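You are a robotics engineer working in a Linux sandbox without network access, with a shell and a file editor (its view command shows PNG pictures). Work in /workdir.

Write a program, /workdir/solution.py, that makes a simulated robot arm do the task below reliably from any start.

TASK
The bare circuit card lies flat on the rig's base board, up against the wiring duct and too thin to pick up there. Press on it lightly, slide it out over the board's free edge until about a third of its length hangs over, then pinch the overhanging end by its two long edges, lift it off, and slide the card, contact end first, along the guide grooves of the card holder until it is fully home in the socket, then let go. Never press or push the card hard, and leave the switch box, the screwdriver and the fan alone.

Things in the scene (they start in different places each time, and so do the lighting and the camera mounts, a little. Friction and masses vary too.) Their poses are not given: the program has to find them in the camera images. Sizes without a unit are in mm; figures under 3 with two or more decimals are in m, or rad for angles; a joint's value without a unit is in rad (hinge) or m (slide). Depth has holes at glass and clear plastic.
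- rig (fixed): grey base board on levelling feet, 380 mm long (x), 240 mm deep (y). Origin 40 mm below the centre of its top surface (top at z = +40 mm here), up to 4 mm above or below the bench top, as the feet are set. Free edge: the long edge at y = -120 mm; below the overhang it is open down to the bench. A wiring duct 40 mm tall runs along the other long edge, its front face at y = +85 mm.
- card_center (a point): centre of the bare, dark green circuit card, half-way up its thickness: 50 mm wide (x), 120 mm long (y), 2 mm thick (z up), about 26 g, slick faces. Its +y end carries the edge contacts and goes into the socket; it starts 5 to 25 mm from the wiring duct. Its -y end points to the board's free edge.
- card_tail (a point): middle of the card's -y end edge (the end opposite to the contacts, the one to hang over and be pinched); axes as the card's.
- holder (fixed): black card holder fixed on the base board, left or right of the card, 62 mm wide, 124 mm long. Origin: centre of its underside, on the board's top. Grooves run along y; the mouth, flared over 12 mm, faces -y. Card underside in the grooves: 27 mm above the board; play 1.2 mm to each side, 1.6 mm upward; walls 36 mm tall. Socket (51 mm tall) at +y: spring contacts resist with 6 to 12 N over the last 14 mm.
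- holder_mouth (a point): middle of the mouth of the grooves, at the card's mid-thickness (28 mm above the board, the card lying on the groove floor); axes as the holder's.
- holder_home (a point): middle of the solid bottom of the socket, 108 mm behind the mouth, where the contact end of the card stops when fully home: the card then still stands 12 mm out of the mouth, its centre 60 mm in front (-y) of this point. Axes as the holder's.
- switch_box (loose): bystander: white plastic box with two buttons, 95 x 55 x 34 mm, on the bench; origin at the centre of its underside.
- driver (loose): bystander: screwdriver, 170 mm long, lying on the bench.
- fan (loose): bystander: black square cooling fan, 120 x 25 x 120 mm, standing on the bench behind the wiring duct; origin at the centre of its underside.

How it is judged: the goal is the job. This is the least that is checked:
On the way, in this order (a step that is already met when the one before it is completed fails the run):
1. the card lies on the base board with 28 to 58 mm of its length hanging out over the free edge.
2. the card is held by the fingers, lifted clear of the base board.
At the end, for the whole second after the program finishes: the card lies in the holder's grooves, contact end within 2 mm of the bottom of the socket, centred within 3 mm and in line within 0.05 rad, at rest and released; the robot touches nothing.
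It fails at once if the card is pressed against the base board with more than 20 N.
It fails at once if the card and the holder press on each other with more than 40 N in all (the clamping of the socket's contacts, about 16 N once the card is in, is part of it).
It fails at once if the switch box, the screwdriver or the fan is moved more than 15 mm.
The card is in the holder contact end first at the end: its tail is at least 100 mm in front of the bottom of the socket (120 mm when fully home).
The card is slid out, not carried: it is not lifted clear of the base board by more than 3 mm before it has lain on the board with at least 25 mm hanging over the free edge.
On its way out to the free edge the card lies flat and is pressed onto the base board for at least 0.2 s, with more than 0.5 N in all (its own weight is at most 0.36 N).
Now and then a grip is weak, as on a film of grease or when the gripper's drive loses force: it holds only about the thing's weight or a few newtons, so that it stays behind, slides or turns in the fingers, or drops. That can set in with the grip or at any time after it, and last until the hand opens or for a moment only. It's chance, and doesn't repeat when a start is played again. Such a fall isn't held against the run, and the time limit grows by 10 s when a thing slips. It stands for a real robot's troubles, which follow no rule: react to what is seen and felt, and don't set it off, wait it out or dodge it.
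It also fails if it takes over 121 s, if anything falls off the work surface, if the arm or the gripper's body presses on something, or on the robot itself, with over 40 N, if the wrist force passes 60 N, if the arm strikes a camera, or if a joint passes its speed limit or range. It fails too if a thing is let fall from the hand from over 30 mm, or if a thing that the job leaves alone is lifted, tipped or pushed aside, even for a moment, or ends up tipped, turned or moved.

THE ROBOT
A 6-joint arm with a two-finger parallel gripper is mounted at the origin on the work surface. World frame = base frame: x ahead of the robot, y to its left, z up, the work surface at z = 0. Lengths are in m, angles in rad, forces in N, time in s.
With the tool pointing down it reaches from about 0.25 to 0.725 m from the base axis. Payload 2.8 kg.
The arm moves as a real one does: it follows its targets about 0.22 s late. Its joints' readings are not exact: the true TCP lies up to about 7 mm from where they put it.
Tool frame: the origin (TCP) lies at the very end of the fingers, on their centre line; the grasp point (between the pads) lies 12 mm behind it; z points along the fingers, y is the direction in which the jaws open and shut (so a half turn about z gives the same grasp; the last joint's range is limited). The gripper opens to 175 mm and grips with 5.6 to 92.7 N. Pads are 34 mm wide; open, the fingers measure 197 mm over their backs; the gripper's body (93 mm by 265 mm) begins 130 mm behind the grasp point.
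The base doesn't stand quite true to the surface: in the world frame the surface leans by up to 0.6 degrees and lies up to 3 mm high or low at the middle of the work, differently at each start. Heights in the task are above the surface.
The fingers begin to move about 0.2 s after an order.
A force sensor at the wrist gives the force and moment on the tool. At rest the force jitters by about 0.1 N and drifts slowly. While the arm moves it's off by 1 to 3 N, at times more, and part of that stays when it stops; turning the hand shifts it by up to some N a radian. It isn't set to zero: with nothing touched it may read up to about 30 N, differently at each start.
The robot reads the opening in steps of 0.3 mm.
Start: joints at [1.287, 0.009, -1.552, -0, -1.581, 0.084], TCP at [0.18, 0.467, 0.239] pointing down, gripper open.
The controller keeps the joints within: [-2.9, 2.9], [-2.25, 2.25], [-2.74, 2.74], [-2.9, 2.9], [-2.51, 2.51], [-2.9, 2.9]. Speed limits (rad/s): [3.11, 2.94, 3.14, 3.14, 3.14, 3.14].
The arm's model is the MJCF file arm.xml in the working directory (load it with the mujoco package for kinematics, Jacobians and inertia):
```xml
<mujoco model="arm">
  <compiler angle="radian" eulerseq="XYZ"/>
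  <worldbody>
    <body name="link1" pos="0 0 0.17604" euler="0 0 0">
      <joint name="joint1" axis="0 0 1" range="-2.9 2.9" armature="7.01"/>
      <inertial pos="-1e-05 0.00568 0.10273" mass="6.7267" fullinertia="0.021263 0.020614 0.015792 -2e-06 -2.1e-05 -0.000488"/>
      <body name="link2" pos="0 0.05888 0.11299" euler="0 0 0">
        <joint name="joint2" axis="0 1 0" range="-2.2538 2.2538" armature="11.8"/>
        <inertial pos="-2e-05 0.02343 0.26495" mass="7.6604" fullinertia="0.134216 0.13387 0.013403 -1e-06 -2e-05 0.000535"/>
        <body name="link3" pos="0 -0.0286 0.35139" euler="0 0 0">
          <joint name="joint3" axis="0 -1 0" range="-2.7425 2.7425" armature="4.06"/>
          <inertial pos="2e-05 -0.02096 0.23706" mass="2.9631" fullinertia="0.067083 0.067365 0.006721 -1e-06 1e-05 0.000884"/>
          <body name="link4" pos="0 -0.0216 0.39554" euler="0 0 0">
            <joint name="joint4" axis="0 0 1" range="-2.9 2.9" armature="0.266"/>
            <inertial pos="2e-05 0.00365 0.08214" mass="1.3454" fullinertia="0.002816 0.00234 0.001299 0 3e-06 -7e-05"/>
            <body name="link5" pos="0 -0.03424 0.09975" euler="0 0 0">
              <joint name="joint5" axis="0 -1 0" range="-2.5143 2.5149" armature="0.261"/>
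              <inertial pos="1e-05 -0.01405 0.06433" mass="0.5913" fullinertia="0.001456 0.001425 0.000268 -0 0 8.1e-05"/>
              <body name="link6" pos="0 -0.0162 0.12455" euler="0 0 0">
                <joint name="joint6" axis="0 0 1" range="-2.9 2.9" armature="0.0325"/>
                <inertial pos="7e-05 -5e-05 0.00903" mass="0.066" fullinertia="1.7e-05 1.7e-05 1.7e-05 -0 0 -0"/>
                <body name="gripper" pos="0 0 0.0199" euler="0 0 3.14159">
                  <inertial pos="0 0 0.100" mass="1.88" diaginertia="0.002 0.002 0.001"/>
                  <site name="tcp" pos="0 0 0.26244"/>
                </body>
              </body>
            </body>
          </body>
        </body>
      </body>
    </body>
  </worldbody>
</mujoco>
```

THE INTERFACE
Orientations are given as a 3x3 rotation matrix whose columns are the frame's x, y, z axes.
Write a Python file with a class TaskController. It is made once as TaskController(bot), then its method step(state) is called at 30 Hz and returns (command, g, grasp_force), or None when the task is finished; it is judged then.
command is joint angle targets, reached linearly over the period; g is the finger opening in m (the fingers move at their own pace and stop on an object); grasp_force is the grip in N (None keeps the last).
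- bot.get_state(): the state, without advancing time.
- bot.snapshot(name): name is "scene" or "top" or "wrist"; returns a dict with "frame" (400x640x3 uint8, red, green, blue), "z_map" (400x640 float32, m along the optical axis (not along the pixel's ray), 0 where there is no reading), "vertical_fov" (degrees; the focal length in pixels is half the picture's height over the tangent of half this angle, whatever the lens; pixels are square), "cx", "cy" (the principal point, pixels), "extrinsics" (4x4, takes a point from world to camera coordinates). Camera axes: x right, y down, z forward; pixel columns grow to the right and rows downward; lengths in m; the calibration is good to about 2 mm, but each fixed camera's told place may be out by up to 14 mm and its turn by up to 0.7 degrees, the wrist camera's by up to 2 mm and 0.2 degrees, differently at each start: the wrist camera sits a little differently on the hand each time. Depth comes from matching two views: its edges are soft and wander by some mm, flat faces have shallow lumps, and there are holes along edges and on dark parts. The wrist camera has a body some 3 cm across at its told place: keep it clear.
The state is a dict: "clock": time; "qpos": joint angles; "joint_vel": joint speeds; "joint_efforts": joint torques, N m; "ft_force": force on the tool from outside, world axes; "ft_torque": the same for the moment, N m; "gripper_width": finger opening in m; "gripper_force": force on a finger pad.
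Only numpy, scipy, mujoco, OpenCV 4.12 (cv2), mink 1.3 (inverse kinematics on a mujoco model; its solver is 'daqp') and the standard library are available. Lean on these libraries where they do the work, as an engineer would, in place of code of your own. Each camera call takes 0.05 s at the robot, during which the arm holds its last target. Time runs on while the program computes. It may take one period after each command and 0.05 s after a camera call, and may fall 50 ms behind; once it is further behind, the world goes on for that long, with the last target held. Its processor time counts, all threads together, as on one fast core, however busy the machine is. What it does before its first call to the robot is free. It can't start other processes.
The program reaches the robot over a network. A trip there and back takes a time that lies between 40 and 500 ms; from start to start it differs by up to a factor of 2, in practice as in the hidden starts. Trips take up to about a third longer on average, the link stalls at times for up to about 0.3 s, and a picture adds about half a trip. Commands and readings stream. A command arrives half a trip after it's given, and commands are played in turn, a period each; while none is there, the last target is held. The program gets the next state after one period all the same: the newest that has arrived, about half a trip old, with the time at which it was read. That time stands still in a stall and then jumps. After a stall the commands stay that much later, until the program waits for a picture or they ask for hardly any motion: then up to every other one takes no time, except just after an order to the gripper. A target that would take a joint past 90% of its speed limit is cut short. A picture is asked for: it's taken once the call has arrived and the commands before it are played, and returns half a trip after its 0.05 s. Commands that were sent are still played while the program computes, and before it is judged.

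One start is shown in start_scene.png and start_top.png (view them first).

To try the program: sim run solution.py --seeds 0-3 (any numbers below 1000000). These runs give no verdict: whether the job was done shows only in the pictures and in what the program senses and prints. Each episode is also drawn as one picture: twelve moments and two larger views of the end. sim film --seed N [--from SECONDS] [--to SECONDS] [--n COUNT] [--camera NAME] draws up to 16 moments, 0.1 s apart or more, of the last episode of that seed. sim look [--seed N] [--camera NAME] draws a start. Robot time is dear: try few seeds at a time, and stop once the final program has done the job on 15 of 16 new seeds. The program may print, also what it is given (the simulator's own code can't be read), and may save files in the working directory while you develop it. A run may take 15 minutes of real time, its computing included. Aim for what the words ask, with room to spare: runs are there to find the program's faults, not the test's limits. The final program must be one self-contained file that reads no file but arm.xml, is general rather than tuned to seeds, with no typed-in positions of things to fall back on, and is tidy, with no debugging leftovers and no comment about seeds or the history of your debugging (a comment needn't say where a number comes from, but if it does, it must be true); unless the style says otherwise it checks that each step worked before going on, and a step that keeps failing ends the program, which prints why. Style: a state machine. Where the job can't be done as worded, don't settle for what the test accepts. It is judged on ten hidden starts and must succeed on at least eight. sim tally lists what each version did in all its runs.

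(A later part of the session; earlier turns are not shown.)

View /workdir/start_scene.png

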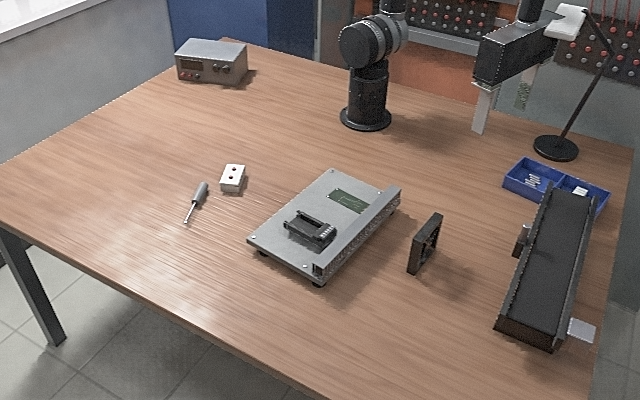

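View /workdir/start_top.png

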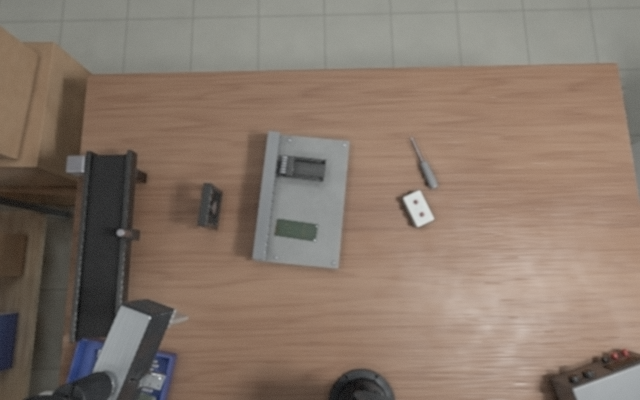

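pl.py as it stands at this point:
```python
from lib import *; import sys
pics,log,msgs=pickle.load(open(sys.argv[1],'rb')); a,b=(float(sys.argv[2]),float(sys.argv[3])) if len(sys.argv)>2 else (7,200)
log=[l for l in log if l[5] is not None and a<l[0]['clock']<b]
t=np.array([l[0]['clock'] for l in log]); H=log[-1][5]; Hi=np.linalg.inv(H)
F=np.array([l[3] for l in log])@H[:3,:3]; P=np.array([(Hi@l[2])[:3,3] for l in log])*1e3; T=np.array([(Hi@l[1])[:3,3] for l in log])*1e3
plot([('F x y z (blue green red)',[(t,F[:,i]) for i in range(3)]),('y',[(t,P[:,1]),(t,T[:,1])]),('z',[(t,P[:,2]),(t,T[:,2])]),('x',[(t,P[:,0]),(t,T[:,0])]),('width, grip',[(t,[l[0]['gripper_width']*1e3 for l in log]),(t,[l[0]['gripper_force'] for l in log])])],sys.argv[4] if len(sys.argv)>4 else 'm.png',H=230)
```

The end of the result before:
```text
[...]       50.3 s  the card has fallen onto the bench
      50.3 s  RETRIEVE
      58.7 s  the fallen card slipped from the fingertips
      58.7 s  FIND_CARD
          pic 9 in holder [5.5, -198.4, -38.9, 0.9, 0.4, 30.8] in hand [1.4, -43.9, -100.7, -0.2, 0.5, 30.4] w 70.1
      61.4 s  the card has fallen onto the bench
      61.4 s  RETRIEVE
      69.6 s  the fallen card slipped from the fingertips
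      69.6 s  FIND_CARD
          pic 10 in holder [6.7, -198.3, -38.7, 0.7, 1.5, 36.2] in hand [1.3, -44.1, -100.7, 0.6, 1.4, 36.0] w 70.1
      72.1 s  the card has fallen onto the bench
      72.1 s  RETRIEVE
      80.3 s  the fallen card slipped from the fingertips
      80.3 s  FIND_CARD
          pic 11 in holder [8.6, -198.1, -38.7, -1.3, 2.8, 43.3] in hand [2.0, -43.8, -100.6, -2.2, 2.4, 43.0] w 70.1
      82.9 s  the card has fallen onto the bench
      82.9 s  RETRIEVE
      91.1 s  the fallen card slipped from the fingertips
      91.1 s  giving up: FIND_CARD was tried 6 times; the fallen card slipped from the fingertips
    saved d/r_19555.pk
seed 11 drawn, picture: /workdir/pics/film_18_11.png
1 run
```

```bash
cd /workdir; python pl.py d/r_18532.pk 42.5 48.5 m.png; python pl.py d/r_19555.pk 42 48.5 m2.png
```

View /workdir/m.png

View /workdir/m2.png

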